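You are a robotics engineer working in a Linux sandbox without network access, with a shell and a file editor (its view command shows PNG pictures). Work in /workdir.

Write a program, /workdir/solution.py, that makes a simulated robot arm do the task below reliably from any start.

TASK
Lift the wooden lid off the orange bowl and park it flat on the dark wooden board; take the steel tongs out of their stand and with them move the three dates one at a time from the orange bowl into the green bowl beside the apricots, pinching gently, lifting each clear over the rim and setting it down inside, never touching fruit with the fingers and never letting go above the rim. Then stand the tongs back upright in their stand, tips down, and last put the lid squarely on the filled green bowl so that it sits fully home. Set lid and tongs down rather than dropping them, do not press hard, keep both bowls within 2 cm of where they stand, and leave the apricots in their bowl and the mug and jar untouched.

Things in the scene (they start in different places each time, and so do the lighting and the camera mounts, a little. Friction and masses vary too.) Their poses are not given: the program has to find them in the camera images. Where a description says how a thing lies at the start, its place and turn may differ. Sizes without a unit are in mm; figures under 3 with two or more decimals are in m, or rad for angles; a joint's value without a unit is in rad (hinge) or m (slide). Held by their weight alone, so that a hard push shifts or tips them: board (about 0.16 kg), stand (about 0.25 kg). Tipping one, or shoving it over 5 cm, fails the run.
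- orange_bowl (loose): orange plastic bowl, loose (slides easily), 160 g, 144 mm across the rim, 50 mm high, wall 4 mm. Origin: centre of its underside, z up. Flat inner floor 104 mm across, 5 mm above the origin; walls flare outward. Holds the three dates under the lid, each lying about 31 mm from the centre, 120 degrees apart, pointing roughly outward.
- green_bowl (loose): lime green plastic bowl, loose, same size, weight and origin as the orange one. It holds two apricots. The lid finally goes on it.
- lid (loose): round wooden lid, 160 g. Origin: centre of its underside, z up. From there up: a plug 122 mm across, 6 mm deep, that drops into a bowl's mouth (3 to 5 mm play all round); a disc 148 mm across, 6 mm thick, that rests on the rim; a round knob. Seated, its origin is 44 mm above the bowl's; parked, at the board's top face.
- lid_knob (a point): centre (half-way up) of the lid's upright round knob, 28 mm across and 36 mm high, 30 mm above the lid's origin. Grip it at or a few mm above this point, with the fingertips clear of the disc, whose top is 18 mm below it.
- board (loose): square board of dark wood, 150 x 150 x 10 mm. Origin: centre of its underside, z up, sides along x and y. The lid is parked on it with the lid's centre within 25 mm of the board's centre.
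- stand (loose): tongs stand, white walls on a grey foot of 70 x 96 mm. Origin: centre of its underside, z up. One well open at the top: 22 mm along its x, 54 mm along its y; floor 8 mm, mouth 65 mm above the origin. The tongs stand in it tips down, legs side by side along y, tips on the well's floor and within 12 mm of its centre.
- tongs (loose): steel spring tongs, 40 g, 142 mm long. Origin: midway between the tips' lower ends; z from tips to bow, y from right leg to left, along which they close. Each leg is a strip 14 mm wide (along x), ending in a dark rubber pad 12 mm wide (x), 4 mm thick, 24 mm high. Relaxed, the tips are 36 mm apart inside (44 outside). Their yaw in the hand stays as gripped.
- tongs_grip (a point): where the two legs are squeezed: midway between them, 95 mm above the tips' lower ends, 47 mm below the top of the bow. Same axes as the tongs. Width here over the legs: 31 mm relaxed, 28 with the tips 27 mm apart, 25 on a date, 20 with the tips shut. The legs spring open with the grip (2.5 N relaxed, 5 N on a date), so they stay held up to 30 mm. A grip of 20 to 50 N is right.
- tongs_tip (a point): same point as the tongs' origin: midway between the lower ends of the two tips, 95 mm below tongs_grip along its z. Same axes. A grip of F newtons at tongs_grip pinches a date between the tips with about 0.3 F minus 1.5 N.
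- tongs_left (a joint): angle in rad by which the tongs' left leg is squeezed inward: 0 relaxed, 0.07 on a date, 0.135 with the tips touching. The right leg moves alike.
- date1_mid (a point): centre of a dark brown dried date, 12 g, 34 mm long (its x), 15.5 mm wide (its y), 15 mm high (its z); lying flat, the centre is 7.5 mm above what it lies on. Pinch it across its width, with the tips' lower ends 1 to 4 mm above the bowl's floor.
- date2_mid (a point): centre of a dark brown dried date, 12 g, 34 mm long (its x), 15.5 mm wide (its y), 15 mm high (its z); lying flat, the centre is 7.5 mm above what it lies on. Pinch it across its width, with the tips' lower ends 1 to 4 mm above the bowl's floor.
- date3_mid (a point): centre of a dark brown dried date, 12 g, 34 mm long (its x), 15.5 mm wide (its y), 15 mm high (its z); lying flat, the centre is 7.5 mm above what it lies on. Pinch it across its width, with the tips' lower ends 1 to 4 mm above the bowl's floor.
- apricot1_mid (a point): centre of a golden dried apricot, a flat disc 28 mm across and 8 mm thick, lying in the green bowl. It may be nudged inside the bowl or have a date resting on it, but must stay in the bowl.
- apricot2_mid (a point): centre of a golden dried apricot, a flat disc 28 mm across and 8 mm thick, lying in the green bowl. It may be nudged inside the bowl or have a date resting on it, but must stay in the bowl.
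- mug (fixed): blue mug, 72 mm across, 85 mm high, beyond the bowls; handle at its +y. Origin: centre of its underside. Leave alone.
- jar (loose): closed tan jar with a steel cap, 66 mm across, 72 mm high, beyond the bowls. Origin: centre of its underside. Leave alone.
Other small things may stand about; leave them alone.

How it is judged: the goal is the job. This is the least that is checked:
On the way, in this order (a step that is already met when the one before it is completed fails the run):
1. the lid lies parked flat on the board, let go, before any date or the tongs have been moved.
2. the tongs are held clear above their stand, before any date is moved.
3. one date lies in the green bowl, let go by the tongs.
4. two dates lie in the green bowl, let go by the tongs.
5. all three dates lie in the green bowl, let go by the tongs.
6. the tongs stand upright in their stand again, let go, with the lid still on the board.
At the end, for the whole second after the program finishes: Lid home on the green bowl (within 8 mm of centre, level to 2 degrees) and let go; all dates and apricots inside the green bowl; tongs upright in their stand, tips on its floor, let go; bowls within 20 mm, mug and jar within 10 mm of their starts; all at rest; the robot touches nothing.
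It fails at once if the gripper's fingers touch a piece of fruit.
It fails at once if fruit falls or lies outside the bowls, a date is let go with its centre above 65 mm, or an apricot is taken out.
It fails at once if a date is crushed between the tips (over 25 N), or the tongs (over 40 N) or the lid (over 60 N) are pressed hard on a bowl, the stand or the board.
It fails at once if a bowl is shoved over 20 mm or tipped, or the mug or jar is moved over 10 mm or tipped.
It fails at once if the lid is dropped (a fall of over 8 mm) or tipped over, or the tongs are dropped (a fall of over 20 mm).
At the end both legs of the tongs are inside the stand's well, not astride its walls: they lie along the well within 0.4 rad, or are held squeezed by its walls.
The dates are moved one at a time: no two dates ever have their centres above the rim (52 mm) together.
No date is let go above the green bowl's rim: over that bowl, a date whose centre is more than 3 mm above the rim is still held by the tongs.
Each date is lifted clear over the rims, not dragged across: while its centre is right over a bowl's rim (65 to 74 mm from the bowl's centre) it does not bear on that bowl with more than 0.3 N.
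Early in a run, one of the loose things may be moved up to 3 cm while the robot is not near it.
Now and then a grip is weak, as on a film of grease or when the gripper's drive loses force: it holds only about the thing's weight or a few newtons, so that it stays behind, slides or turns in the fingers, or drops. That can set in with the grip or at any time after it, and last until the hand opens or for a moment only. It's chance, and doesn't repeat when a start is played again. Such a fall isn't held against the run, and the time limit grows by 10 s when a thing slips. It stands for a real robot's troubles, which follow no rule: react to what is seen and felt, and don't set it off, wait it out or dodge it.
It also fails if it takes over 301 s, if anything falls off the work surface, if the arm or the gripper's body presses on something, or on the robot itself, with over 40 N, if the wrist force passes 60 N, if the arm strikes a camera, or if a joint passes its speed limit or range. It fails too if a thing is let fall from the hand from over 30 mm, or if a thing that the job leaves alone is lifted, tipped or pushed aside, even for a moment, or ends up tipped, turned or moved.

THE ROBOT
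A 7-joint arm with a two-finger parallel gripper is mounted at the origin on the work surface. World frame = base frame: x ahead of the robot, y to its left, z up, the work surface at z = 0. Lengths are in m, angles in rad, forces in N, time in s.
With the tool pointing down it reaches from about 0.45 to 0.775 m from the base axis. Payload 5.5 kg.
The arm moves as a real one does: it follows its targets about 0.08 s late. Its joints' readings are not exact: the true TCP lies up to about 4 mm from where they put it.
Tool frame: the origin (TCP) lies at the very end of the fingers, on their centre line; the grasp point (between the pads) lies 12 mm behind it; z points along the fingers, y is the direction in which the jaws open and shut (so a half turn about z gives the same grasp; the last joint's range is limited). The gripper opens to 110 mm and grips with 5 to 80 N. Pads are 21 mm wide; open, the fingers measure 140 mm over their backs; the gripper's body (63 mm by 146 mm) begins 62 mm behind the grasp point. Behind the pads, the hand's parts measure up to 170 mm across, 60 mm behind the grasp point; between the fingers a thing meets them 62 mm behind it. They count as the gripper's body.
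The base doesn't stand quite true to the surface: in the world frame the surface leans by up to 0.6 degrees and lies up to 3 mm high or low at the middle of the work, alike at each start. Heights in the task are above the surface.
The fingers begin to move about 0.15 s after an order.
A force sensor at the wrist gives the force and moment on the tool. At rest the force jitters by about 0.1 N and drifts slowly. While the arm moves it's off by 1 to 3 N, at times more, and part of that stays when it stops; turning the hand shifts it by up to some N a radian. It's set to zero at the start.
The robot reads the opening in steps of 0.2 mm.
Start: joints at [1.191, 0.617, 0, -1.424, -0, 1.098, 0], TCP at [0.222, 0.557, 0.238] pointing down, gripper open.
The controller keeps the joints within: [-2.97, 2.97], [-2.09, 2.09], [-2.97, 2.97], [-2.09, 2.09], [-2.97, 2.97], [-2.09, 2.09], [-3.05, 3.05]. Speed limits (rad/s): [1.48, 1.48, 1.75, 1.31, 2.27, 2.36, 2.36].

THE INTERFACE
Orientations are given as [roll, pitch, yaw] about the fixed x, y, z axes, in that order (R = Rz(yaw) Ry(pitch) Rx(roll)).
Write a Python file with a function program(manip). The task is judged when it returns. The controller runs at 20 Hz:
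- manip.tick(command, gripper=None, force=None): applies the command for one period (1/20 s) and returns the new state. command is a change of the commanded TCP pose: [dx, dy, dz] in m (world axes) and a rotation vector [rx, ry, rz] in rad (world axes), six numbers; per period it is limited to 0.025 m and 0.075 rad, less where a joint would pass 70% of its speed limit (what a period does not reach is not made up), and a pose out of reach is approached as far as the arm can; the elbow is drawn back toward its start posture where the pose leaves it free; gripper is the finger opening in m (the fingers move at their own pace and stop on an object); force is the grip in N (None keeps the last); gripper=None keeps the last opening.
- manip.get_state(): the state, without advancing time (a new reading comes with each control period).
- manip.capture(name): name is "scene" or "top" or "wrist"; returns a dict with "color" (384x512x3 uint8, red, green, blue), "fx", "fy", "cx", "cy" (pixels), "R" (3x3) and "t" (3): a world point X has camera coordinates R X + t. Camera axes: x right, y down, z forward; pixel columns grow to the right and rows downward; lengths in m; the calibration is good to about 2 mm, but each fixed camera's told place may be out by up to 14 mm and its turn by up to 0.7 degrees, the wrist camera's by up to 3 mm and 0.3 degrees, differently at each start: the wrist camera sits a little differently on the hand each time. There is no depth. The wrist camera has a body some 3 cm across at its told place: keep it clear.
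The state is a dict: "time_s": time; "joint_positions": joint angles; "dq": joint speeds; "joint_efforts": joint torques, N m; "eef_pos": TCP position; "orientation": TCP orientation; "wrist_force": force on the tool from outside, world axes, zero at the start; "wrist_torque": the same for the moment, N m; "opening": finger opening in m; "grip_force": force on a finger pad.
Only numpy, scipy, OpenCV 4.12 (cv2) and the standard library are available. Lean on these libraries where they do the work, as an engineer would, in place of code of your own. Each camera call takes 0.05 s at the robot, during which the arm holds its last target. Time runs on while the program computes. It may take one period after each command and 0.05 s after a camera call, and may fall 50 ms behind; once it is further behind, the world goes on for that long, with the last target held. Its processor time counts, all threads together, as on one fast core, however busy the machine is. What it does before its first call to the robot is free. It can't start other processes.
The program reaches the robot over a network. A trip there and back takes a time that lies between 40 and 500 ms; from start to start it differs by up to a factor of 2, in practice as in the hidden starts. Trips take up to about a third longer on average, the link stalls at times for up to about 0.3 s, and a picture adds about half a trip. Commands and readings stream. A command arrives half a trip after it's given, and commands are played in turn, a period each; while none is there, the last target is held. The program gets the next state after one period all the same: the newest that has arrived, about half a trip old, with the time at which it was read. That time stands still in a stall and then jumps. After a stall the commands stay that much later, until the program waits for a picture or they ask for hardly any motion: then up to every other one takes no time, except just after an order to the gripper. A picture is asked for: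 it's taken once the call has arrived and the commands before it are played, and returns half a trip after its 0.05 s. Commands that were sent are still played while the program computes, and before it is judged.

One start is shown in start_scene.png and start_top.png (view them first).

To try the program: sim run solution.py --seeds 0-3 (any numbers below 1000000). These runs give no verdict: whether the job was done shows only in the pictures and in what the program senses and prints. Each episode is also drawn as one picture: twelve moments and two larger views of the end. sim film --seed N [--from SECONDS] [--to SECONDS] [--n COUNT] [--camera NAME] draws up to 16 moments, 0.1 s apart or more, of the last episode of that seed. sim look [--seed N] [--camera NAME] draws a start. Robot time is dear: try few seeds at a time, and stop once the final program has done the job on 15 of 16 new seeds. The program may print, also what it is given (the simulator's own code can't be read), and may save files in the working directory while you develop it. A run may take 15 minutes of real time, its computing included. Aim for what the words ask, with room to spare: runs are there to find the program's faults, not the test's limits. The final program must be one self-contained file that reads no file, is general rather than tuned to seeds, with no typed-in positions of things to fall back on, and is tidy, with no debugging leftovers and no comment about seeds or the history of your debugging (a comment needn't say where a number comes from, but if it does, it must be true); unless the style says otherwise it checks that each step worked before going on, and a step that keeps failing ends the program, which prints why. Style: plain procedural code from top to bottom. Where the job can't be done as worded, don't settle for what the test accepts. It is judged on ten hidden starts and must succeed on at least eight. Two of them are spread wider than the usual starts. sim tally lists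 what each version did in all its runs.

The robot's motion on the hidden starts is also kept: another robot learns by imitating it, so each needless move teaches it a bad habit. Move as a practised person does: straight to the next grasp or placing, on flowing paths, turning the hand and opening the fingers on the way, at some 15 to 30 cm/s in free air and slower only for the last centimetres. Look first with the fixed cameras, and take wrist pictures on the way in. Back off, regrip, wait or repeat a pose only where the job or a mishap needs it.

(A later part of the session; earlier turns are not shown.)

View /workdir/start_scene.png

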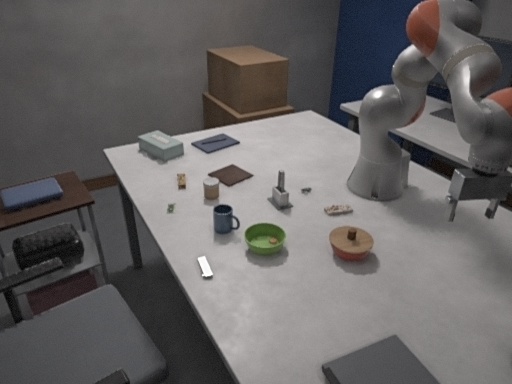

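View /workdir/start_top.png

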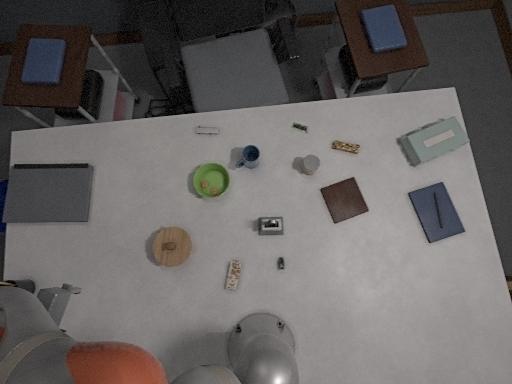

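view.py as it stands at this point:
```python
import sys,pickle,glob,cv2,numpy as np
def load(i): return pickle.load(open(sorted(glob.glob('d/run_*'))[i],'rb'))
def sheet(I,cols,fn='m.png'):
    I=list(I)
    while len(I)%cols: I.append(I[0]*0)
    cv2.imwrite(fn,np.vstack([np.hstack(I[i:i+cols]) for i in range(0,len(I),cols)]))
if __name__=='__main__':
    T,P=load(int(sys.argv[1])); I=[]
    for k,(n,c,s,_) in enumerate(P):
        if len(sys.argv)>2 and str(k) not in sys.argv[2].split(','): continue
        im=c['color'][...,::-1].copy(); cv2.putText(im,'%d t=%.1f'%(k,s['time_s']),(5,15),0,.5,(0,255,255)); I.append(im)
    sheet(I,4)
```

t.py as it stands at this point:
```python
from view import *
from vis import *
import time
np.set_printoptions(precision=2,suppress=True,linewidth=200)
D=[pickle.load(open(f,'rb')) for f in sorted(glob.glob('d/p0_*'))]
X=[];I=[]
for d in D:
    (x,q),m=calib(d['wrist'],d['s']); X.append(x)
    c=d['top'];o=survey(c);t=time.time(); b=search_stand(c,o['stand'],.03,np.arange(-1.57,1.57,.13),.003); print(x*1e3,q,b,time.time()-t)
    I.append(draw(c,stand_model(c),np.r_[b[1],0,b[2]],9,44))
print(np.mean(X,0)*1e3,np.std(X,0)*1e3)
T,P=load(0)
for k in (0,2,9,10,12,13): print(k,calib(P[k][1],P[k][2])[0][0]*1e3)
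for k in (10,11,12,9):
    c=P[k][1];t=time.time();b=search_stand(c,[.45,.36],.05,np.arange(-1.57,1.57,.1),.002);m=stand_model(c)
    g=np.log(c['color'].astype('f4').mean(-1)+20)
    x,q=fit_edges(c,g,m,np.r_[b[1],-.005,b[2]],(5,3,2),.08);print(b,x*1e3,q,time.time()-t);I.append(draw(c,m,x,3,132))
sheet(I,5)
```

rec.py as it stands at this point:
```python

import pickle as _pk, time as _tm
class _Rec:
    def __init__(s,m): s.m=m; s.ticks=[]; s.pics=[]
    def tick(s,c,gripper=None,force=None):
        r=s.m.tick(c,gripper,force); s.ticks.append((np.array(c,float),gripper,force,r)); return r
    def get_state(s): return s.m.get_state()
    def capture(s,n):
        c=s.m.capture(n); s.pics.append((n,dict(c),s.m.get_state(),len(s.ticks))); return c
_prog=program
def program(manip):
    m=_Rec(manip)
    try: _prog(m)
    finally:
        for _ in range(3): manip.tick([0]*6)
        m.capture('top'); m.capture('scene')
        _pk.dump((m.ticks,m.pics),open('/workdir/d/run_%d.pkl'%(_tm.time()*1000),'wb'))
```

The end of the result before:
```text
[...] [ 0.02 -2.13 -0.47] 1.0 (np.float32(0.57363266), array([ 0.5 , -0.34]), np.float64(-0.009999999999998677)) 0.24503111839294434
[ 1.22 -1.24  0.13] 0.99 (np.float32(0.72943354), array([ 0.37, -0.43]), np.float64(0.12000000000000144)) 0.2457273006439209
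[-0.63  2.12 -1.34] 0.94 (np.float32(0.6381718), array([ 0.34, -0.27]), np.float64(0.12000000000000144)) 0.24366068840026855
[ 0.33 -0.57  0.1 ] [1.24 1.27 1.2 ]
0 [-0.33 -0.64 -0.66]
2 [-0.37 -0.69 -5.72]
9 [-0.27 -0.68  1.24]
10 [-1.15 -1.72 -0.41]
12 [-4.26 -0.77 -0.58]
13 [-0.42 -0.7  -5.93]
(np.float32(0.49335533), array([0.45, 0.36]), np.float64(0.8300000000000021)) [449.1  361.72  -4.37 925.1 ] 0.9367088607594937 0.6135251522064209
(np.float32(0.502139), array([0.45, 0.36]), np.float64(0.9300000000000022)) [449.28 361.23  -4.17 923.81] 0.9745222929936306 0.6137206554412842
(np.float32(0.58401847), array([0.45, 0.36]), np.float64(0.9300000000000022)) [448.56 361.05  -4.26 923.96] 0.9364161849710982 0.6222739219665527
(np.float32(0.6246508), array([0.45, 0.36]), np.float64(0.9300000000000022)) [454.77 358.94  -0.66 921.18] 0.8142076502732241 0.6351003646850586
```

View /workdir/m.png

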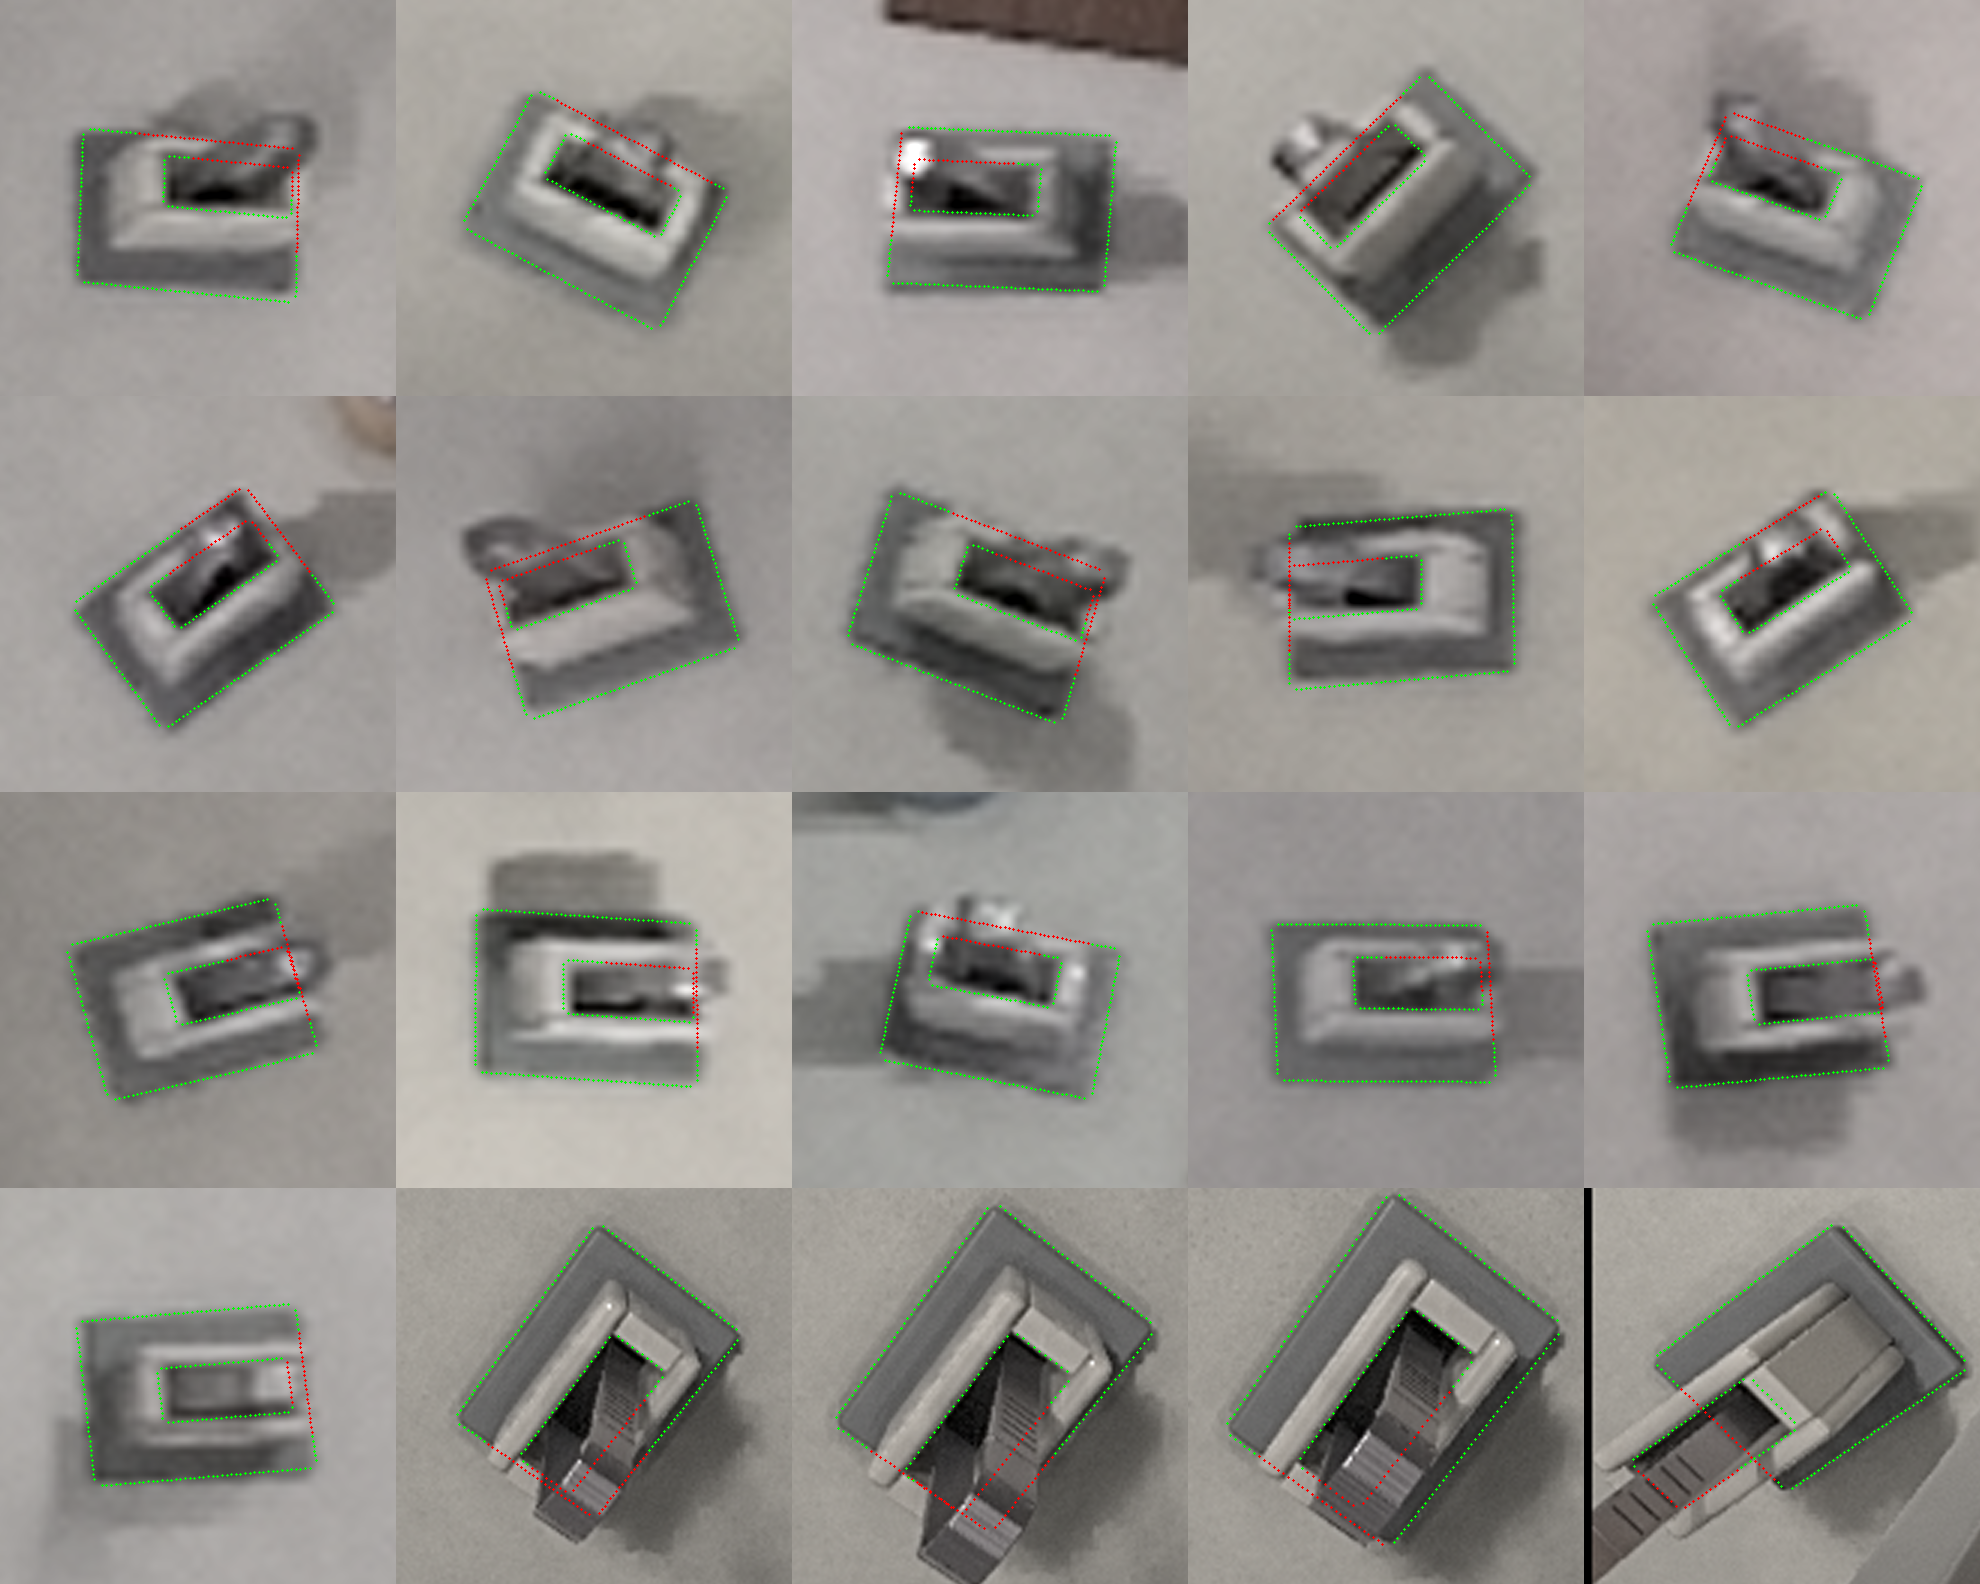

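```bash
cd /workdir; cat > solution.py <<'E'
"""Park the lid, move three dates with the tongs, stand the tongs back, lid the green bowl.

The top camera gives the layout; a wrist picture on the way in to each grasp or placing gives
the fine position. The hand always points down, so a pose is [x, y, z, yaw]. Units: m, rad, N.
"""
import cv2
import numpy as np
from numpy.lib.stride_tricks import sliding_window_view
from scipy.optimize import least_squares
from scipy.spatial.transform import Rotation

cv2.setNumThreads(1)

# Motion
PERIOD = 0.05
FAST, EASY, SLOW, CREEP = 0.28, 0.16, 0.06, 0.012
TURN_RATE = 1.35
JOINT_RATES = 0.6 * np.array([1.48, 1.48, 1.31, 2.36, 2.36])    # joints 1, 2, 4, 6, 7
SMOOTHING = np.convolve(np.ones(6) / 6, np.ones(3) / 3)
NEAREST = 0.425                      # closest the hand is taken to the base axis
HEADROOM = 0.03                      # kept between a load and what it passes over
SURFACE_SLOPE = np.array([0.0, -0.007])

# Things; heights are above the surface
RIM_R, RIM_Z, FLOOR_R, FLOOR_Z = 0.0716, 0.050, 0.052, 0.005
LID_R, LID_TOP, LID_SEAT, BOARD_Z = 0.0736, 0.012, 0.044, 0.010
LID_HANG = 0.021                     # lid's underside below the TCP when the knob is held
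WELL_FLOOR, WELL_MOUTH, TONGS_TOP = 0.008, 0.065, 0.150
TONGS_HANG = 0.083                   # tips below the TCP when the tongs are held
TIP_GAP = 0.0025                     # tips above the floor when pinching
DATE_SIZE = np.array([0.034, 0.0155])

# Fingers
OPEN, TONGS_READY, TONGS_RELEASE = 0.066, 0.0282, 0.0275
LID_GRIP, LID_EASED, TONGS_GRIP = 16.0, 6.0, 24.0
TRIES = 4


class StepFailed(Exception):
    pass


# ---------------------------------------------------------------- geometry

def turn(yaw):
    c, s = np.cos(yaw), np.sin(yaw)
    return np.array([[c, -s, 0], [s, c, 0], [0, 0, 1]])


def hand_axes(yaw):
    return turn(yaw) * [1, -1, -1]


def neutral_yaw(xy):
    """Yaw with the last joint at zero, the wrist camera on the far side of the hand."""
    return np.arctan2(xy[1], xy[0]) - np.pi


def grasp_yaw(job, xy, direction):
    """Of the yaws that lay the hand's x along a direction, the handiest."""
    yaws = direction + np.pi * np.arange(-4, 3)
    twist = np.abs(yaws - neutral_yaw(xy))
    return yaws[np.argmin(np.abs(yaws - job["pose"][3]) + 0.6 * twist + 9 * (twist > 2.6))]


def surface(job, xy):
    return job["level"] + SURFACE_SLOPE @ np.asarray(xy)[:2]


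def eye(shot):
    return -shot["R"].T @ shot["t"]


def project(shot, points):
    q = np.asarray(points) @ shot["R"].T + shot["t"]
    return q[..., :2] / q[..., 2:] * [shot["fx"], shot["fy"]] + [shot["cx"], shot["cy"]]


def at_height(shot, point, z):
    """Where the line of sight through a point meets the level z."""
    ray = point - eye(shot)
    return eye(shot) + ray * (z - eye(shot)[2]) / ray[..., 2:]


def behind_box(points, viewpoint, low, high):
    ray = viewpoint - points
    t0, t1 = (low - points) / ray, (high - points) / ray
    return np.maximum(np.minimum(t0, t1).max(-1), 0) < np.maximum(t0, t1).min(-1)


def outline(edges, step):
    """Points, tangents and side vectors along straight edges (start, end, side) given in mm."""
    rows = []
    for start, end, side in edges:
        span = np.subtract(end, start)
        n = max(2, int(np.linalg.norm(span) / step))
        rows += [((start + span * (k + 0.5) / n) / 1000, span / np.linalg.norm(span), side) for k in range(n)]
    return np.array(rows).transpose(1, 0, 2)


# ---------------------------------------------------------------- image tools

def lookup(image, pixels):
    pixels = pixels.astype(np.float32)
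    return cv2.remap(image, pixels[..., 0], pixels[..., 1], cv2.INTER_LINEAR, borderMode=cv2.BORDER_REPLICATE)


def develop(shot):
    """Add a white-balanced image and its log brightness to a picture."""
    image = shot["color"].astype(np.float32) + 2
    some = image[::6, ::6].reshape(-1, 3)
    grey = some[(some.max(1) < 1.22 * some.min(1)) & (some.min(1) > 60)]
    if len(grey) > 50:
        image /= np.median(grey / grey.mean(1, keepdims=True), axis=0)
    bright = np.log(cv2.transform(image, np.full((1, 3), 1 / 3)) + 20)
    return dict(shot, R=np.array(shot["R"]), t=np.array(shot["t"]), image=image, bright=bright)


def plan_view(shot, centre, half, z, cell):
    """Resample a picture on a level grid: world points, log red/green, log green/blue,
    log brightness and whether each cell is in view."""
    counts = np.round(np.broadcast_to(half, 2) / cell).astype(int)
    x, y = np.meshgrid(*[c + cell * np.arange(-n, n + 1) for c, n in zip(centre, counts)], indexing="ij")
    points = np.dstack([x, y, np.full_like(x, z)])
    pixels = project(shot, points)
    logs = np.log(lookup(shot["image"], pixels))
    seen = (pixels >= 0).all(-1) & (pixels <= [511, 383]).all(-1)
    if "hand" in shot:
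        seen &= lookup(shot["hand"], pixels) == 0
    return points, logs[..., 0] - logs[..., 1], logs[..., 1] - logs[..., 2], lookup(shot["bright"], pixels), seen


def stencil(size, yaw, cell, rounded=True):
    """Soft-edged mask of an ellipse or a rectangle on a plan view's grid."""
    half = np.broadcast_to(size, 2) / 2 / cell
    n = int(np.hypot(*half) if not rounded else half.max()) + 1
    local = np.abs(np.dstack(np.mgrid[-n:n + 1, -n:n + 1]) @ turn(yaw)[:2, :2])
    depth = (1 - np.linalg.norm(local / half, axis=-1)) * half.min() if rounded else (half - local).min(-1)
    mask = np.clip(depth + 0.5, 0, 1).astype(np.float32)
    return mask / mask.sum()


def best_match(evidence, points, size, yaws=(0.0,), rounded=True, allowed=True):
    """Place a shape where it covers the most evidence: its mean evidence, centre and yaw."""
    cell = points[1, 0, 0] - points[0, 0, 0]
    scores = np.array([cv2.filter2D(evidence.astype(np.float32), -1, stencil(size, yaw, cell, rounded),
                                    borderType=cv2.BORDER_CONSTANT) * allowed for yaw in yaws])
    k, i, j = np.unravel_index(scores.argmax(), scores.shape)
    return scores[k, i, j], points[i, j], yaws[k]


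def fit_edges(shot, image, model, guess, reaches, floor, slack):
    """Fit model parameters to image edges. model(x) gives points, tangents, the side to which the
    image falls off, and visibility; slack is each parameter's freedom about the guess.
    Returns the parameters and the share of the visible outline that lies on an edge."""
    x, slack = np.array(guess, float), np.array(slack, float)
    for reach in reaches:
        points, tangents, sides, seen = model(x)
        pixels = project(shot, points)
        along = project(shot, points + 1e-3 * tangents) - pixels
        normals = along[:, ::-1] * [1, -1] / np.linalg.norm(along, axis=1, keepdims=True)
        normals *= np.sign(((project(shot, points + 1e-3 * sides) - pixels) * normals).sum(1))[:, None]
        steps = np.arange(-reach - 1, reach + 1.1, 0.5)
        profile = lookup(image, pixels[:, None] + steps[:, None] * normals[:, None])
        fall, steps = profile[:, :-4] - profile[:, 4:], steps[2:-2]
        k = np.clip((fall * (1 - 0.3 * (steps / reach) ** 2)).argmax(1), 1, len(steps) - 2)
        before, peak, after = (fall[np.arange(len(k)), k + d] for d in (-1, 0, 1))
        shift = steps[k] + 0.5 * np.clip(0.5 * (before - after) / np.minimum(before - 2 * peak + after, -1e-6), -1, 1)
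        seen = seen & (pixels > 3).all(1) & (pixels < [508, 380]).all(1)
        if "hand" in shot:
            seen &= lookup(shot["hand"], pixels[None])[0] == 0
        used = seen & (peak > floor)
        if used.sum() < 10:
            return x, 0.0
        found = pixels + shift[:, None] * normals

        def misfit(step):
            gaps = ((project(shot, model(x + step * slack)[0]) - found) * normals).sum(1)
            return np.r_[gaps[used], (x - guess) / slack + step]

        fit = least_squares(misfit, 0 * x, loss="soft_l1" if reach > 4 else "cauchy",
                            f_scale=max(0.5, reach / 5), max_nfev=6)
        x = x + fit.x * slack
    return x, np.sum(np.abs(fit.fun[:used.sum()]) < 1.2) / seen.sum()


# ---------------------------------------------------------------- finding things

def is_lid(rg, gb):
    return (rg > 0.07) & (rg < 0.55) & (gb > 0.72 * rg)


def is_board(rg, gb):
    return (rg > 0.05) & (rg < 0.6) & (gb < 0.72 * rg)


def is_green(rg, gb):
    return (rg < -0.05) & (gb > 0.2)


def is_orange(rg, gb):
    return (rg > 0.35) & (gb < 0.5 * rg)


STAND_EDGES = outline([edge for s in (-1, 1) for edge in (
    ((35 * s, -45, 8), (35 * s, 45, 8), (-s, 0, 0)), ((-32, 48 * s, 8), (32, 48 * s, 8), (0, -s, 0)),
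    ((11 * s, -26, 65), (11 * s, 26, 65), (-s, 0, 0)), ((-10, 27 * s, 65), (10, 27 * s, 65), (0, -s, 0)))], 3)


def search_stand(shot, near, z, span, yaws, cell):
    """Match the dark foot and the well's mouth to the brightness gradients: score, place, yaw."""
    margin = int(0.062 / cell) + 1
    points, _, sides = STAND_EDGES
    heights, layer = np.unique(points[:, 2].round(4), return_inverse=True)
    slopes = []
    for height in heights:
        grid, _, _, bright, seen = plan_view(shot, near, span + margin * cell, z + height, cell)
        slope = np.array(np.gradient(cv2.GaussianBlur(bright, (0, 0), 0.8)))
        slopes.append(seen * slope / (np.hypot(*slope) + 0.04))
    n = len(grid) - 2 * margin
    windows = sliding_window_view(np.array(slopes), (n, n), axis=(2, 3))
    scores = []
    for yaw in yaws:
        i, j = (np.round(points @ turn(yaw).T / cell).astype(int) + margin).T[:2]
        scores.append(-np.tensordot((sides @ turn(yaw).T)[:, :2], windows[layer, :, i, j], 2) / len(points))
    k, i, j = np.unravel_index(np.argmax(scores), np.shape(scores))
    return scores[k][i, j], grid[i + margin, j + margin, :2], yaws[k]


def survey(job):
    """Rough places of everything from the top camera."""
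    shot = develop(job["manip"].capture("top"))
    cell, z = 0.005, 0.03
    points, rg, gb, bright, _ = plan_view(shot, (0.52, 0), (0.42, 0.68), z, cell)
    radius = np.linalg.norm(points[..., :2], axis=-1)
    in_reach = (radius > 0.40) & (radius < 0.80) & (np.abs(points[..., 1]) < 0.58)
    for name, colour, height in (("lid", is_lid, LID_SEAT + LID_TOP), ("green", is_green, RIM_Z), ("board", is_board, BOARD_Z)):
        score, place, _ = best_match(colour(rg, gb), points, 0.158, allowed=in_reach)
        if score < 0.4:
            raise StepFailed(f"the top camera does not show the {name}")
        job[name] = at_height(shot, place, height)[:2]
    job["orange"] = job["lid"].copy()
    _, place, _ = best_match((rg < -0.08) & (gb < -0.08), points, 0.08, allowed=radius < 0.95)
    job["mug"] = at_height(shot, place, 0.05)[:2]

    # The stand is a grey patch full of sharp contrasts.
    coloured = cv2.dilate((cv2.GaussianBlur(np.hypot(rg, gb), (0, 0), 1.6) > 0.1).astype(np.uint8), np.ones((7, 7)))
    detail = np.minimum(np.abs(bright - cv2.medianBlur(bright, 5)), 0.15) * (coloured == 0)
    candidates = []
    for _ in range(3):
        _, place, _ = best_match(detail, points, 0.1, allowed=in_reach)
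        candidates.append(search_stand(shot, place[:2], 0, 0.027, np.arange(-1.57, 1.57, 0.13), 0.003))
        in_reach &= np.linalg.norm(points - place, axis=-1) > 0.08
    score, job["stand"], job["stand_yaw"] = max(candidates, key=lambda found: found[0])
    if score < 0.3:
        raise StepFailed("the top camera does not show the stand")


def calibrate_wrist_camera(job):
    """Find the wrist camera's true place on the hand from the outline of the finger pads."""
    shot, state = develop(job["manip"].capture("wrist")), job["manip"].get_state()
    axes, tcp = Rotation.from_euler("xyz", state["orientation"]).as_matrix(), state["eef_pos"]
    y = 500 * state["opening"]
    points, tangents, sides = outline([edge for s in (-1, 1) for edge in (
        ((-9.5, s * y, 0), (9.5, s * y, 0), (0, -s, 0)), ((10.5, s * y, -2), (10.5, s * y, -22), (1, 0, 0)),
        ((-10.5, s * (y + 0.5), 0), (-10.5, s * (y + 12), 0), (-1, 0, 0)))], 1) @ axes.T
    shift, share = fit_edges(shot, -shot["bright"], lambda x: (tcp + points + x, tangents, sides, True),
                             np.zeros(3), (10, 4, 2), 0.08, [0.004] * 3)
    job["mount_R"] = shot["R"] @ axes
    job["mount_error"] = shot["R"] @ shift * (share > 0.5)
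    job["mount_t"] = shot["t"] + shot["R"] @ tcp + job["mount_error"]


def hand_mask(job, shot):
    """Pixels covered by the gripper and what it holds."""
    y = job["state"]["opening"] / 2
    solids = [[(x, s * side, z) for x in (-0.013, 0.013) for side in (y - 0.002, y + 0.018) for z in (0.002, -0.075)]
              for s in (-1, 1)]
    solids.append([(x, side, -0.072) for x in (-0.035, 0.035) for side in (-0.09, 0.09)])
    if job["load"] == "tongs":
        tip = job["tips"]
        solids.append([(x + tip[0] * k, side + tip[1] * k, tip[2] * k) for x in (-0.010, 0.010)
                       for side in (-0.021, 0.021) for k in (-0.7, 1.02)])
    mask = np.zeros((384, 512), np.uint8)
    for solid in solids:
        corners = project(shot, shot["tcp"] + np.array(solid) @ shot["axes"].T)
        cv2.fillConvexPoly(mask, cv2.convexHull(corners.round().astype(np.int32)), 255)
    return mask


def look(job):
    """A wrist picture, with the hand's pose at that moment."""
    hold(job, 1)
    shot = develop(job["manip"].capture("wrist"))
    state = job["state"] = job["manip"].get_state()
    shot["t"] = shot["t"] + job["mount_error"]
    shot["axes"] = shot["R"].T @ job["mount_R"]
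    shot["tcp"] = shot["R"].T @ (job["mount_t"] - shot["t"])
    shot["hand"] = hand_mask(job, shot)
    if np.abs(state["dq"]).max() < 0.01 and np.linalg.norm(state["eef_pos"] - job["pose"][:3]) > 0.002:
        job["pose"][:3] = state["eef_pos"]        # the arm stopped short of its target
    return shot


def ring_model(shot, radius, thickness=0.0):
    """Outline of a disc; parameters: the centre of its top, and optionally that face's slope."""
    angles = np.linspace(0, 2 * np.pi, 120, endpoint=False)
    outward = np.c_[np.cos(angles), np.sin(angles), 0 * angles]
    tangents, viewpoint = outward @ turn(np.pi / 2).T, eye(shot)

    def model(x):
        slope = x[3:] if len(x) > 3 else np.zeros(2)
        normal = np.r_[-slope, 1] / np.sqrt(1 + slope @ slope)
        spokes = outward - np.outer(outward @ normal, normal)
        points = x[:3] + radius * spokes / np.linalg.norm(spokes, axis=1, keepdims=True)
        side_shows = ((viewpoint - points) * spokes).sum(1) > 0
        return points - thickness * np.outer(side_shows, normal), tangents, outward, True
    return model


def fit_lid(shot, guess, reaches, slack):
    yellow = shot["image"][..., 1] - shot["image"][..., 2]
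    return fit_edges(shot, yellow, ring_model(shot, LID_R, 0.005), guess, reaches, 5, slack)


def find_lid(shot, near, z):
    """Centre of the lid's top face and that face's slope, or None."""
    points, rg, gb, _, seen = plan_view(shot, near, 0.2, z, 0.004)
    score, place, _ = best_match(seen * (is_lid(rg, gb) - 0.3), points, 2 * LID_R)
    if score < 0.25:
        return None
    centre, share = fit_lid(shot, place, (20, 8, 3, 2), [0.03] * 3)
    if share > 0.85:
        return np.r_[centre, 0, 0]
    pose, share = fit_lid(shot, np.r_[centre, 0, 0], (12, 6, 3, 2), [0.03] * 3 + [0.3] * 2)
    return pose if share > 0.5 else None


def see_held_lid(job, shot):
    """Update where the lid's underside is relative to the TCP, and mask it in the picture."""
    top = shot["tcp"] + shot["axes"] @ (job["lid_in_hand"] - [0, 0, LID_TOP])
    pose, share = fit_lid(shot, np.r_[top, 0, 0], (24, 8, 3, 2), [0.02] * 3 + [0.05] * 2)
    if share < 0.4:
        return False
    job["lid_in_hand"] = (pose[:3] - shot["tcp"]) @ shot["axes"] + [0, 0, LID_TOP]
    rim = project(shot, ring_model(shot, LID_R + 0.003, 0.006)(pose)[0])
    cv2.fillConvexPoly(shot["hand"], cv2.convexHull(rim.round().astype(np.int32)), 255)
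    print("  held lid", (job["lid_in_hand"] * 1e3).round(1), pose[3:].round(3), round(share, 2))  #DBG
    return True


def see_board(job, shot):
    points, rg, gb, _, seen = plan_view(shot, job["board"], 0.17, surface(job, job["board"]) + BOARD_Z, 0.003)
    wood = is_board(rg, gb) & seen
    nearby = np.linalg.norm(points[..., :2] - job["board"], axis=-1) < 0.065
    score, place, _ = best_match(2.0 * wood - seen, points, 0.15, np.arange(0, np.pi / 2, 0.06), False, nearby)
    print("  board", ((place[:2] - job["board"]) * 1e3).round(1), round(score, 2))  #DBG
    if score > 0.1:
        job["board"] = place[:2]
    return score > 0.1


def see_bowl(job, shot, name, search=True):
    """Update a bowl's place from its rim."""
    red, green, blue = cv2.split(shot["image"])
    colour, contrast = (is_green, green - blue) if name == "green" else (is_orange, red - green)
    place = np.r_[job[name], surface(job, job[name]) + RIM_Z]
    if search:
        points, rg, gb, _, seen = plan_view(shot, job[name], 0.15, place[2], 0.004)
        _, place, _ = best_match(seen * (colour(rg, gb) - 0.3), points, 2 * RIM_R)
    centre, share = fit_edges(shot, contrast, ring_model(shot, RIM_R), place, (12, 4, 2), 6,
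                              [0.02, 0.02, 0.01 if search else 0.0002])
    print("  bowl", name, (centre * 1e3).round(1), "moved", ((centre[:2] - job[name]) * 1e3).round(1), "dz %.1f" % ((centre[2] - RIM_Z - surface(job, centre)) * 1e3), round(share, 2))  #DBG
    if share > 0.6:
        job[name] = centre[:2]
    return share > 0.6


def see_stand(job, shot):
    z = surface(job, job["stand"])
    _, place, yaw = search_stand(shot, job["stand"], z, 0.056, job["stand_yaw"] + np.arange(-0.6, 0.61, 0.1), 0.002)
    points, tangents, sides = STAND_EDGES
    viewpoint = eye(shot)

    def model(x):
        axes = turn(x[3])
        local_eye = (viewpoint - x[:3]) @ axes
        seen = ~behind_box(points + [0, 0, 0.002], local_eye, np.array([-0.021, -0.037, 0]), np.array([0.021, 0.037, 0.066]))
        if job["load"] is None:
            seen &= ~behind_box(points, local_eye, np.array([-0.009, -0.018, 0.07]), np.array([0.009, 0.018, 0.152]))
        flank_shows = (points[:, 2] < 0.01) & (((local_eye - points) * sides).sum(1) < 0)
        return (points - np.outer(flank_shows, [0, 0, 0.006])) @ axes.T + x[:3], tangents @ axes.T, sides @ axes.T, seen

    pose, share = fit_edges(shot, shot["bright"], model, np.r_[place, z, yaw], (5, 3, 2), 0.08, [0.01, 0.01, 0.0005, 0.2])
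    print("  stand", (pose * 1e3).round(1), "moved", ((pose[:2] - job["stand"]) * 1e3).round(1), "dz %.1f" % ((pose[2] - z) * 1e3), round(share, 2))  #DBG
    if share > 0.5:
        job["stand"], job["stand_yaw"] = pose[:2], pose[3]
    return share > 0.5


def see_tips(job, shot):
    return True


def pick_out_dates(points, evidence, limit=3):
    """Centres and directions of date-shaped patches in a plan view."""
    dates, evidence = [], evidence.astype(np.float32)
    while len(dates) < limit:
        score, place, yaw = best_match(evidence, points, DATE_SIZE, np.arange(0, np.pi, np.pi / 12))
        if score < 0.6:
            break
        for _ in range(2):
            local = ((points - place) @ turn(yaw))[..., :2]
            patch = np.linalg.norm(local / (DATE_SIZE / 2 + 0.0025), axis=-1) < 1
            place = np.average(points[patch], axis=0, weights=evidence[patch])
            spread = np.cov(points[patch][:, :2].T, aweights=evidence[patch])
            yaw = 0.5 * np.arctan2(2 * spread[0, 1], spread[0, 0] - spread[1, 1])
        evidence[patch] = 0
        dates.append((place[:2], yaw))
        print("    date", (place * 1e3).round(1), round(yaw, 2), round(score, 2))  #DBG
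    return dates


def bowl_contents(job, shot, name):
    """Plan view of a bowl's floor: points, the cells that show a date, and those free of fruit."""
    points, rg, gb, _, seen = plan_view(shot, job[name], 0.064, surface(job, job[name]) + FLOOR_Z + 0.0075, 0.001)
    radius = np.linalg.norm(points[..., :2] - job[name], axis=-1)
    inside = seen & (radius < 0.058)
    tint = rg if name == "orange" else gb - rg
    plastic = tint > 0.55 * np.median(tint[inside])
    apricot = (name == "green") & (rg > 0.2) & (gb > 0.25)
    return points, inside & ~plastic & ~apricot, seen & plastic & (radius < FLOOR_R + 0.003)


def free_spot(job, points, free):
    """Where, and at which yaw, a date and the opening tips fit on the green bowl's floor."""
    free = cv2.morphologyEx(free.astype(np.uint8), cv2.MORPH_CLOSE, np.ones((3, 3)))
    room = cv2.distanceTransform(free, cv2.DIST_L2, 5)
    # Discs (x, y, radius, in mm) that cover the date and both tips
    discs = np.array([(0, 0, 8), (6, 0, 7.5), (-6, 0, 7.5), (12, 0, 5.5), (-12, 0, 5.5),
                      (4, 14, 3), (-4, 14, 3), (4, -14, 3), (-4, -14, 3)])
    outward = np.linalg.norm(points[..., :2] - job["green"], axis=-1) * 1000
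    options = []
    for twist in np.arange(-1.5, 1.51, 0.25):
        yaw = job["pose"][3] + twist
        if abs(yaw - neutral_yaw(job["green"])) < 2.6:
            offsets = np.round(discs[:, :2] @ turn(yaw)[:2, :2].T).astype(int)
            gap = np.min([np.roll(room, -offset, (0, 1)) - r for offset, r in zip(offsets, discs[:, 2])], axis=0)
            score = np.minimum(gap, 5) + 0.05 * np.minimum(gap, 10) + 0.08 * outward * (gap > 0) - 2 * abs(twist)
            best = np.unravel_index(score.argmax(), score.shape)
            options.append((score[best], points[best][:2], yaw, gap[best]))
    best = max(options, key=lambda option: option[0])
    print("  spot", ((best[1] - job["green"]) * 1e3).round(1), "twist %.2f gap %.1f" % (best[2] - job["pose"][3], best[3]))  #DBG
    return best[1:3]


# ---------------------------------------------------------------- moving

def step_to(job, pose):
    change = pose - job["pose"]
    job["pose"] = np.array(pose)
    job["state"] = job["manip"].tick([*change[:3], 0, 0, change[3]], job["opening"], job["force"])


def hold(job, periods):
    for _ in range(periods):
        step_to(job, job["pose"])


def arm_joints(poses):
    """Joints 1, 2, 4, 6 and 7 for downward poses, with the elbow up."""
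    upper, fore = 0.42, 0.40
    out, up = np.hypot(poses[:, 0], poses[:, 1]), poses[:, 2] - 0.0765
    elbow = np.arccos(np.clip((out ** 2 + up ** 2 - upper ** 2 - fore ** 2) / (2 * upper * fore), -1, 0.99))
    shoulder = np.arctan2(out, up) - np.arctan2(fore * np.sin(elbow), upper + fore * np.cos(elbow))
    base = np.arctan2(poses[:, 1], poses[:, 0])
    return np.c_[base, shoulder, -elbow, np.pi - shoulder - elbow, base - np.pi - poses[:, 3]]


def glide(job, legs, trouble=None):
    """Run through (pose, speed) legs in one smooth motion. Brakes and returns False on trouble."""
    poses, times = [job["pose"]], [0.0]
    for goal, speed in legs:
        count = 2 + int(np.linalg.norm(goal[:3] - poses[-1][:3]) / 0.01)
        part = np.linspace(poses[-1], goal, count)
        change = np.diff(part, axis=0)
        needs = np.c_[np.linalg.norm(change[:, :3], axis=1) / speed, np.abs(change[:, 3]) / TURN_RATE,
                      np.abs(np.diff(arm_joints(part), axis=0)) / JOINT_RATES]
        times += list(times[-1] + np.cumsum(needs.max(1) + 1e-6))
        poses += list(part[1:])
    lead = (len(SMOOTHING) - 2) * PERIOD
    clock = np.arange(-lead, times[-1] + lead + 1.999 * PERIOD, PERIOD)
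    track = np.array([np.convolve(np.interp(clock, times, axis), SMOOTHING, "valid") for axis in np.transpose(poses)]).T
    for pose in track:
        velocity = pose - job["pose"]
        step_to(job, pose)
        if trouble and trouble(job):
            job["trouble_at"] = np.array(job["state"]["eef_pos"])
            for share in (0.8, 0.6, 0.4, 0.2):
                step_to(job, job["pose"] + share * velocity)
            return False
    return True


def safe_height(job, xy):
    """Lowest TCP height at which the hand and its load clear the things near each point."""
    reach, hang = {None: (0.06, 0.0), "lid": (0.08, LID_HANG), "tongs": (0.025, TONGS_HANG)}[job["load"]]
    things = [(job["orange"], 0.075, RIM_Z), (job["green"], 0.075, RIM_Z), (job["mug"], 0.07, 0.085),
              (job["stand"], 0.04, WELL_MOUTH if job["load"] == "tongs" else TONGS_TOP)]
    if job["load"] != "lid":
        things.append((job["lid"], 0.075, job["lid_z"] + 0.048))
    height = np.where(np.linalg.norm(xy, axis=-1) + reach > 0.66, 0.072, 0.03)     # the jar is beyond the bowls
    for centre, radius, top in things:
        height = np.maximum(height, top * (np.linalg.norm(xy - centre, axis=-1) < radius + reach + 0.04))
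    return height + job["level"] + xy @ SURFACE_SLOPE + hang + HEADROOM


def travel(job, goal, lift=0.0, trouble=None):
    """Rise straight by at least `lift`, then arc over whatever lies between to the goal."""
    start = job["pose"]
    shares = np.linspace(0, 1, 25)
    path = start + np.outer(shares, goal - start)
    radius = np.linalg.norm(path[:, :2], axis=1)
    path[:, :2] *= np.maximum(1, min(0.47, radius[0], radius[-1]) / radius)[:, None]
    need = np.maximum(safe_height(job, path[:, :2]), min(start[2] + lift, goal[2]))
    need[0], need[-1] = max(need[0], start[2] + lift), max(need[-1], goal[2])
    k = 0
    while k < len(need) - 1:                         # a taut string over the needed heights
        j = k + 1 + np.argmax((need[k + 1:] - need[k]) / (shares[k + 1:] - shares[k]))
        path[k:j + 1, 2] = np.linspace(need[k], need[j], j - k + 1)
        k = j
    legs = [(start + [0, 0, lift, 0], EASY)] + [(pose, FAST) for pose in path] + [(goal, FAST)]
    return glide(job, legs, trouble)


def viewpoint_for(job, xy, yaw, height, back=0.0):
    """Pose above a place, set back along the hand's x so that a load does not hide it."""
    xy = xy + back * turn(yaw)[:2, 0]
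    xy = xy * max(1, NEAREST / np.linalg.norm(xy))
    return np.r_[xy, max(surface(job, xy) + height, safe_height(job, xy)), yaw]


def pose_for(point, yaw, in_hand):
    """Pose that puts a point fixed in the hand at a point in the world."""
    return np.r_[point - hand_axes(yaw) @ in_hand, yaw]


def swoop(job, goal, upright, trouble=None):
    """Come in slanting and turning, then straight down for the last `upright`, slowing at the end."""
    above = goal + [0, 0, min(upright, max(job["pose"][2] - goal[2], 0.01)), 0]
    return glide(job, [(above, EASY), (goal + [0, 0, 0.008, 0], EASY), (goal, SLOW)], trouble)


def upward_force(job):
    return job["state"]["wrist_force"][2]


def set_down(job, goal, upright, threshold):
    """Lower a lightly gripped load until it bears on something. Returns how far above the goal
    it first touched, or None if it never did."""
    free = upward_force(job)
    near = goal + [0, 0, 0.002, 0]
    if swoop(job, near, upright, lambda job: upward_force(job) - free > threshold + 4):
        while upward_force(job) - free < threshold:
            if job["pose"][2] < goal[2] - 0.008:
                return None
            step_to(job, job["pose"] - [0, 0, CREEP * PERIOD, 0])
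        job["trouble_at"] = np.array(job["state"]["eef_pos"])
    print("  touch %.1f mm, f %.1f" % ((job["trouble_at"][2] - goal[2]) * 1e3, upward_force(job) - free))  #DBG
    return job["trouble_at"][2] - goal[2]


def work_fingers(job, opening, force, done):
    """Give the fingers an order and wait until their opening passes a test and stops changing."""
    job["opening"], job["force"] = opening, force
    for _ in range(30):
        before = job["state"]
        hold(job, 1)
        now = job["state"]
        if now["time_s"] > before["time_s"] and done(now) and abs(now["opening"] - before["opening"]) < 0.0005:
            break
    return job["state"]["opening"]


def let_go(job):
    job["opening"], job["load"] = OPEN, None
    hold(job, 6)


# ---------------------------------------------------------------- the lid

def lid_lost(job):
    return job["state"]["opening"] < 0.02


def take_lid(job):
    job["opening"] = OPEN
    for height in (0.105, 0.17, 0.24):
        yaw = neutral_yaw(job["lid"])
        travel(job, viewpoint_for(job, job["lid"], yaw, job["lid_z"] + height), lift=job["exit"])
        job["exit"] = 0.0
        lid = find_lid(look(job), job["lid"], surface(job, job["lid"]) + job["lid_z"] + LID_TOP)
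        if lid is not None:
            break
    else:
        raise StepFailed("the wrist camera does not show the lid")
    print("  lid", (lid * 1e3).round(1), "dz %.1f" % ((lid[2] - LID_TOP - job["lid_z"] - surface(job, lid)) * 1e3), "moved", ((lid[:2] - job["lid"]) * 1e3).round(1))  #DBG
    if not job["levelled"]:                          # the seated lid gives the surface's height
        job["level"], job["levelled"] = lid[2] - LID_TOP - LID_SEAT - SURFACE_SLOPE @ lid[:2], True
        job["orange"] = lid[:2]
    job["lid"], job["lid_z"] = lid[:2], lid[2] - LID_TOP - surface(job, lid)
    slope = lid[3:]
    if np.linalg.norm(slope) > 0.04:                 # closing along the slope sets a tilted lid level
        yaw = grasp_yaw(job, lid, np.arctan2(slope[1], slope[0]) + np.pi / 2)
    swoop(job, np.r_[lid[:2] - 0.02 * slope, lid[2] - LID_TOP + LID_HANG, yaw], 0.045)
    width = work_fingers(job, 0.0, LID_GRIP, lambda state: state["opening"] < 0.04)
    if not 0.023 < width < 0.033:
        let_go(job)
        job["exit"] = 0.04
        return False
    job["load"], job["lid_in_hand"] = "lid", np.array([0, 0, LID_HANG])
    return True


def place_lid(job, name, height):
    """Carry the held lid to the board or the green bowl and set it down there."""
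    lift = 0.035
    for back in (0.04, 0.08, 0.06):
        yaw = neutral_yaw(job[name])
        if not travel(job, viewpoint_for(job, job[name], yaw, height + 0.08, back), lift, lid_lost):
            return False
        shot, lift = look(job), 0.0
        job["trouble_at"] = shot["tcp"]
        if lid_lost(job) or not see_held_lid(job, shot):
            return False
        if not (see_board(job, shot) if name == "board" else see_bowl(job, shot, name, search=False)):
            continue
        job["force"] = LID_EASED
        goal = pose_for(np.r_[job[name], surface(job, job[name]) + height], yaw, job["lid_in_hand"])
        touch = set_down(job, goal, 0.035, 3.0)
        if touch is None or lid_lost(job):
            job["trouble_at"] = goal[:3]
            return False
        if touch < 0.0035:
            let_go(job)
            job["lid"], job["lid_z"], job["exit"] = job[name], height, 0.04
            return True
        job["force"], lift = LID_GRIP, 0.03
    raise StepFailed(f"the lid will not sit flat on the {name}")


def move_lid(job, name, height):
    for _ in range(TRIES):
        if take_lid(job):
            if place_lid(job, name, height):
                return
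            print("the lid slipped")
            let_go(job)
            job["lid"], job["lid_z"], job["exit"] = job["trouble_at"][:2], LID_SEAT, 0.03
    raise StepFailed("the lid keeps slipping")


# ---------------------------------------------------------------- the tongs

def tongs_lost(job):
    return job["state"]["grip_force"] < 0.3 or job["state"]["opening"] < 0.015


def take_tongs(job):
    job["opening"] = OPEN
    for height in (0.19, 0.24):
        yaw = grasp_yaw(job, job["stand"], job["stand_yaw"])
        travel(job, viewpoint_for(job, job["stand"], yaw, height), lift=job["exit"])
        job["exit"] = 0.0
        if see_stand(job, look(job)):
            break
    else:
        raise StepFailed("the wrist camera does not show the stand")
    job["tips"] = np.array([0, 0, TONGS_HANG])
    floor = np.r_[job["stand"], surface(job, job["stand"]) + WELL_FLOOR]
    swoop(job, pose_for(floor, grasp_yaw(job, floor, job["stand_yaw"]), job["tips"]), 0.08)
    work_fingers(job, TONGS_READY, TONGS_GRIP, lambda state: state["opening"] < 0.03)
    job["load"], job["exit"] = "tongs", 0.09


def stand_tongs(job):
    yaw = grasp_yaw(job, job["stand"], job["stand_yaw"])
    job["opening"] = TONGS_READY
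    travel(job, viewpoint_for(job, job["stand"], yaw, TONGS_HANG + 0.1, 0.02), job["exit"])
    shot = look(job)
    see_tips(job, shot)
    see_stand(job, shot)
    floor = np.r_[job["stand"], surface(job, job["stand"]) + WELL_FLOOR]
    set_down(job, pose_for(floor, grasp_yaw(job, floor, job["stand_yaw"]), job["tips"]), 0.085, 1.5)
    let_go(job)
    job["exit"] = 0.07


# ---------------------------------------------------------------- the dates

def move_date(job):
    job["opening"] = TONGS_READY
    yaw = neutral_yaw(job["orange"])
    if job["dates"]:
        yaw = min((grasp_yaw(job, *date) for date in job["dates"]), key=lambda y: abs(y - job["pose"][3]))
    travel(job, viewpoint_for(job, job["orange"], yaw, TONGS_HANG + 0.08, 0.035), job["exit"])
    shot = look(job)
    see_tips(job, shot)
    see_bowl(job, shot, "orange")
    points, dark, _ = bowl_contents(job, shot, "orange")
    job["dates"] = pick_out_dates(points, dark)
    job["dates"].sort(key=lambda date: abs(grasp_yaw(job, *date) - job["pose"][3]))
    place, direction = job["dates"].pop(0)
    tips_at = np.r_[place, surface(job, place) + FLOOR_Z + TIP_GAP]
    swoop(job, pose_for(tips_at, grasp_yaw(job, place, direction), job["tips"]), 0.035)
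    look(job)  #DBG
    width = work_fingers(job, 0.0, TONGS_GRIP, lambda state: state["grip_force"] > 0.7 * TONGS_GRIP)
    print("  pinch", width, job["state"]["wrist_force"].round(1))  #DBG
    yaw = job["pose"][3]
    yaw = np.clip(yaw, neutral_yaw(job["green"]) - 1.8, neutral_yaw(job["green"]) + 1.8)
    travel(job, viewpoint_for(job, job["green"], yaw, TONGS_HANG + 0.08, 0.04), 0.05)
    shot = look(job)
    see_bowl(job, shot, "green")
    points, dark, free = bowl_contents(job, shot, "green")
    pick_out_dates(points, dark)
    place, yaw = free_spot(job, points, free)
    tips_at = np.r_[place, surface(job, place) + FLOOR_Z + TIP_GAP]
    swoop(job, pose_for(tips_at, yaw, job["tips"]), 0.035)
    look(job)  #DBG
    print("  release", job["state"]["opening"], job["state"]["wrist_force"].round(1))  #DBG
    job["opening"] = TONGS_RELEASE
    hold(job, 6)
    job["exit"] = 0.05


def program(manip):
    state = manip.get_state()
    job = {"manip": manip, "state": state, "pose": np.r_[state["eef_pos"], state["orientation"][2]],
           "opening": None, "force": None, "load": None, "level": 0.0, "levelled": False,
           "lid_z": LID_SEAT, "exit": 0.0, "dates": []}
    try:
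        calibrate_wrist_camera(job)
        survey(job)
        move_lid(job, "board", BOARD_Z)
        take_tongs(job)
        for _ in range(3):
            move_date(job)
        stand_tongs(job)
        move_lid(job, "green", LID_SEAT)
        glide(job, [(job["pose"] + [0, 0, 0.08, 0], EASY)])
        look(job)  #DBG
        print("done")
    except StepFailed as reason:
        print("stopped:", reason)
E
cat > rec.py <<'E'

import pickle as _pk, time as _tm
class _Rec:
    def __init__(s,m): s.m=m; s.ticks=[]; s.pics=[]; s.fn='/workdir/d/run_%d.pkl'%(_tm.time()*1000); s.jobs=[]
    def tick(s,c,gripper=None,force=None):
        r=s.m.tick(c,gripper,force); s.ticks.append((np.array(c,float),gripper,force,r)); return r
    def get_state(s): return s.m.get_state()
    def capture(s,n):
        import sys,copy
        c=s.m.capture(n); job=sys._getframe(1).f_locals.get('job',{})
        c=dict(c); s.pics.append((n,dict(c,job=copy.deepcopy({k:v for k,v in job.items() if k!='manip'}),by=sys._getframe(2).f_code.co_name),s.m.get_state(),len(s.ticks))); return c
_prog=program
def program(manip):
    m=_Rec(manip); print(m.fn)
    try: _prog(m)
    finally: _pk.dump((m.ticks,m.pics),open(m.fn,'wb'))
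E
cat > t.py <<'E'
from view import *
import solution as S,time,numpy as np
np.set_printoptions(precision=3,suppress=True,linewidth=200)
class M:
    def __init__(s,d): s.d=d
    def capture(s,n): return s.d[n]
    def get_state(s): return s.d['s']
for f in sorted(glob.glob('d/p0_*')):
    job={'manip':M(pickle.load(open(f,'rb')))}; t=time.time(); S.calibrate_wrist_camera(job); S.survey(job)
    print(*[job[k] for k in ('mount_error','lid','green','board','mug','stand')],round(job['stand_yaw'],2),round(time.time()-t,2))
E
python3 t.py
```

```text
[-0.001  0.001  0.   ] [ 0.588 -0.039] [0.457 0.167] [0.524 0.361] [0.737 0.069] [ 0.532 -0.392] -0.01 0.18
[ 0.002  0.002 -0.001] [0.364 0.357] [ 0.566 -0.384] [0.61  0.072] [0.772 0.044] [ 0.521 -0.187] -0.53 0.16
[0.001 0.002 0.002] [ 0.574 -0.205] [ 0.379 -0.295] [0.666 0.198] [0.708 0.01 ] [0.522 0.241] -0.14 0.16
[ 0.001 -0.    -0.001] [ 0.574 -0.044] [ 0.522 -0.433] [0.595 0.183] [ 0.728 -0.064] [0.45  0.347] 0.9 0.16
[ 0.001 -0.001  0.002] [ 0.652 -0.133] [ 0.501 -0.413] [0.356 0.412] [0.728 0.039] [0.631 0.22 ] -0.27 0.16
[ 0.001 -0.003  0.001] [0.456 0.147] [0.502 0.383] [ 0.503 -0.391] [0.738 0.02 ] [ 0.593 -0.12 ] 0.51 0.16
[ 0.002  0.    -0.002] [0.594 0.166] [ 0.423 -0.399] [ 0.483 -0.152] [0.758 0.019] [0.534 0.395] 0.38 0.16
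[-0.  0. -0.] [0.451 0.127] [0.373 0.398] [ 0.539 -0.213] [0.747 0.014] [ 0.448 -0.433] -0.27 0.19
[-0.     0.001  0.   ] [0.565 0.01 ] [ 0.453 -0.428] [ 0.483 -0.178] [ 0.713 -0.02 ] [0.457 0.398] -0.01 0.18
[ 0.002 -0.    -0.   ] [0.594 0.181] [ 0.452 -0.256] [0.366 0.249] [ 0.728 -0.   ] [ 0.555 -0.045] 0.51 0.19
[-0.001  0.001  0.002] [ 0.619 -0.   ] [0.541 0.29 ] [0.432 0.087] [ 0.787 -0.01 ] [ 0.452 -0.397] 0.25 0.19
[0.002 0.002 0.002] [0.461 0.342] [0.501 0.103] [ 0.666 -0.005] [0.821 0.039] [ 0.368 -0.4  ] -0.01 0.18
[ 0.    -0.001 -0.001] [0.417 0.421] [ 0.315 -0.295] [ 0.549 -0.137] [0.747 0.049] [0.61  0.027] -0.27 0.17
[ 0.002  0.    -0.   ] [0.433 0.259] [ 0.63  -0.005] [0.533 0.432] [0.787 0.01 ] [ 0.499 -0.34 ] -0.01 0.18
[0.001 0.001 0.001] [ 0.638 -0.181] [0.423 0.403] [0.478 0.214] [0.723 0.005] [ 0.366 -0.43 ] 0.12 0.18
[-0.002 -0.    -0.001] [0.378 0.308] [ 0.472 -0.108] [0.539 0.234] [ 0.452 -0.669] [ 0.343 -0.271] -0.01 0.17
```

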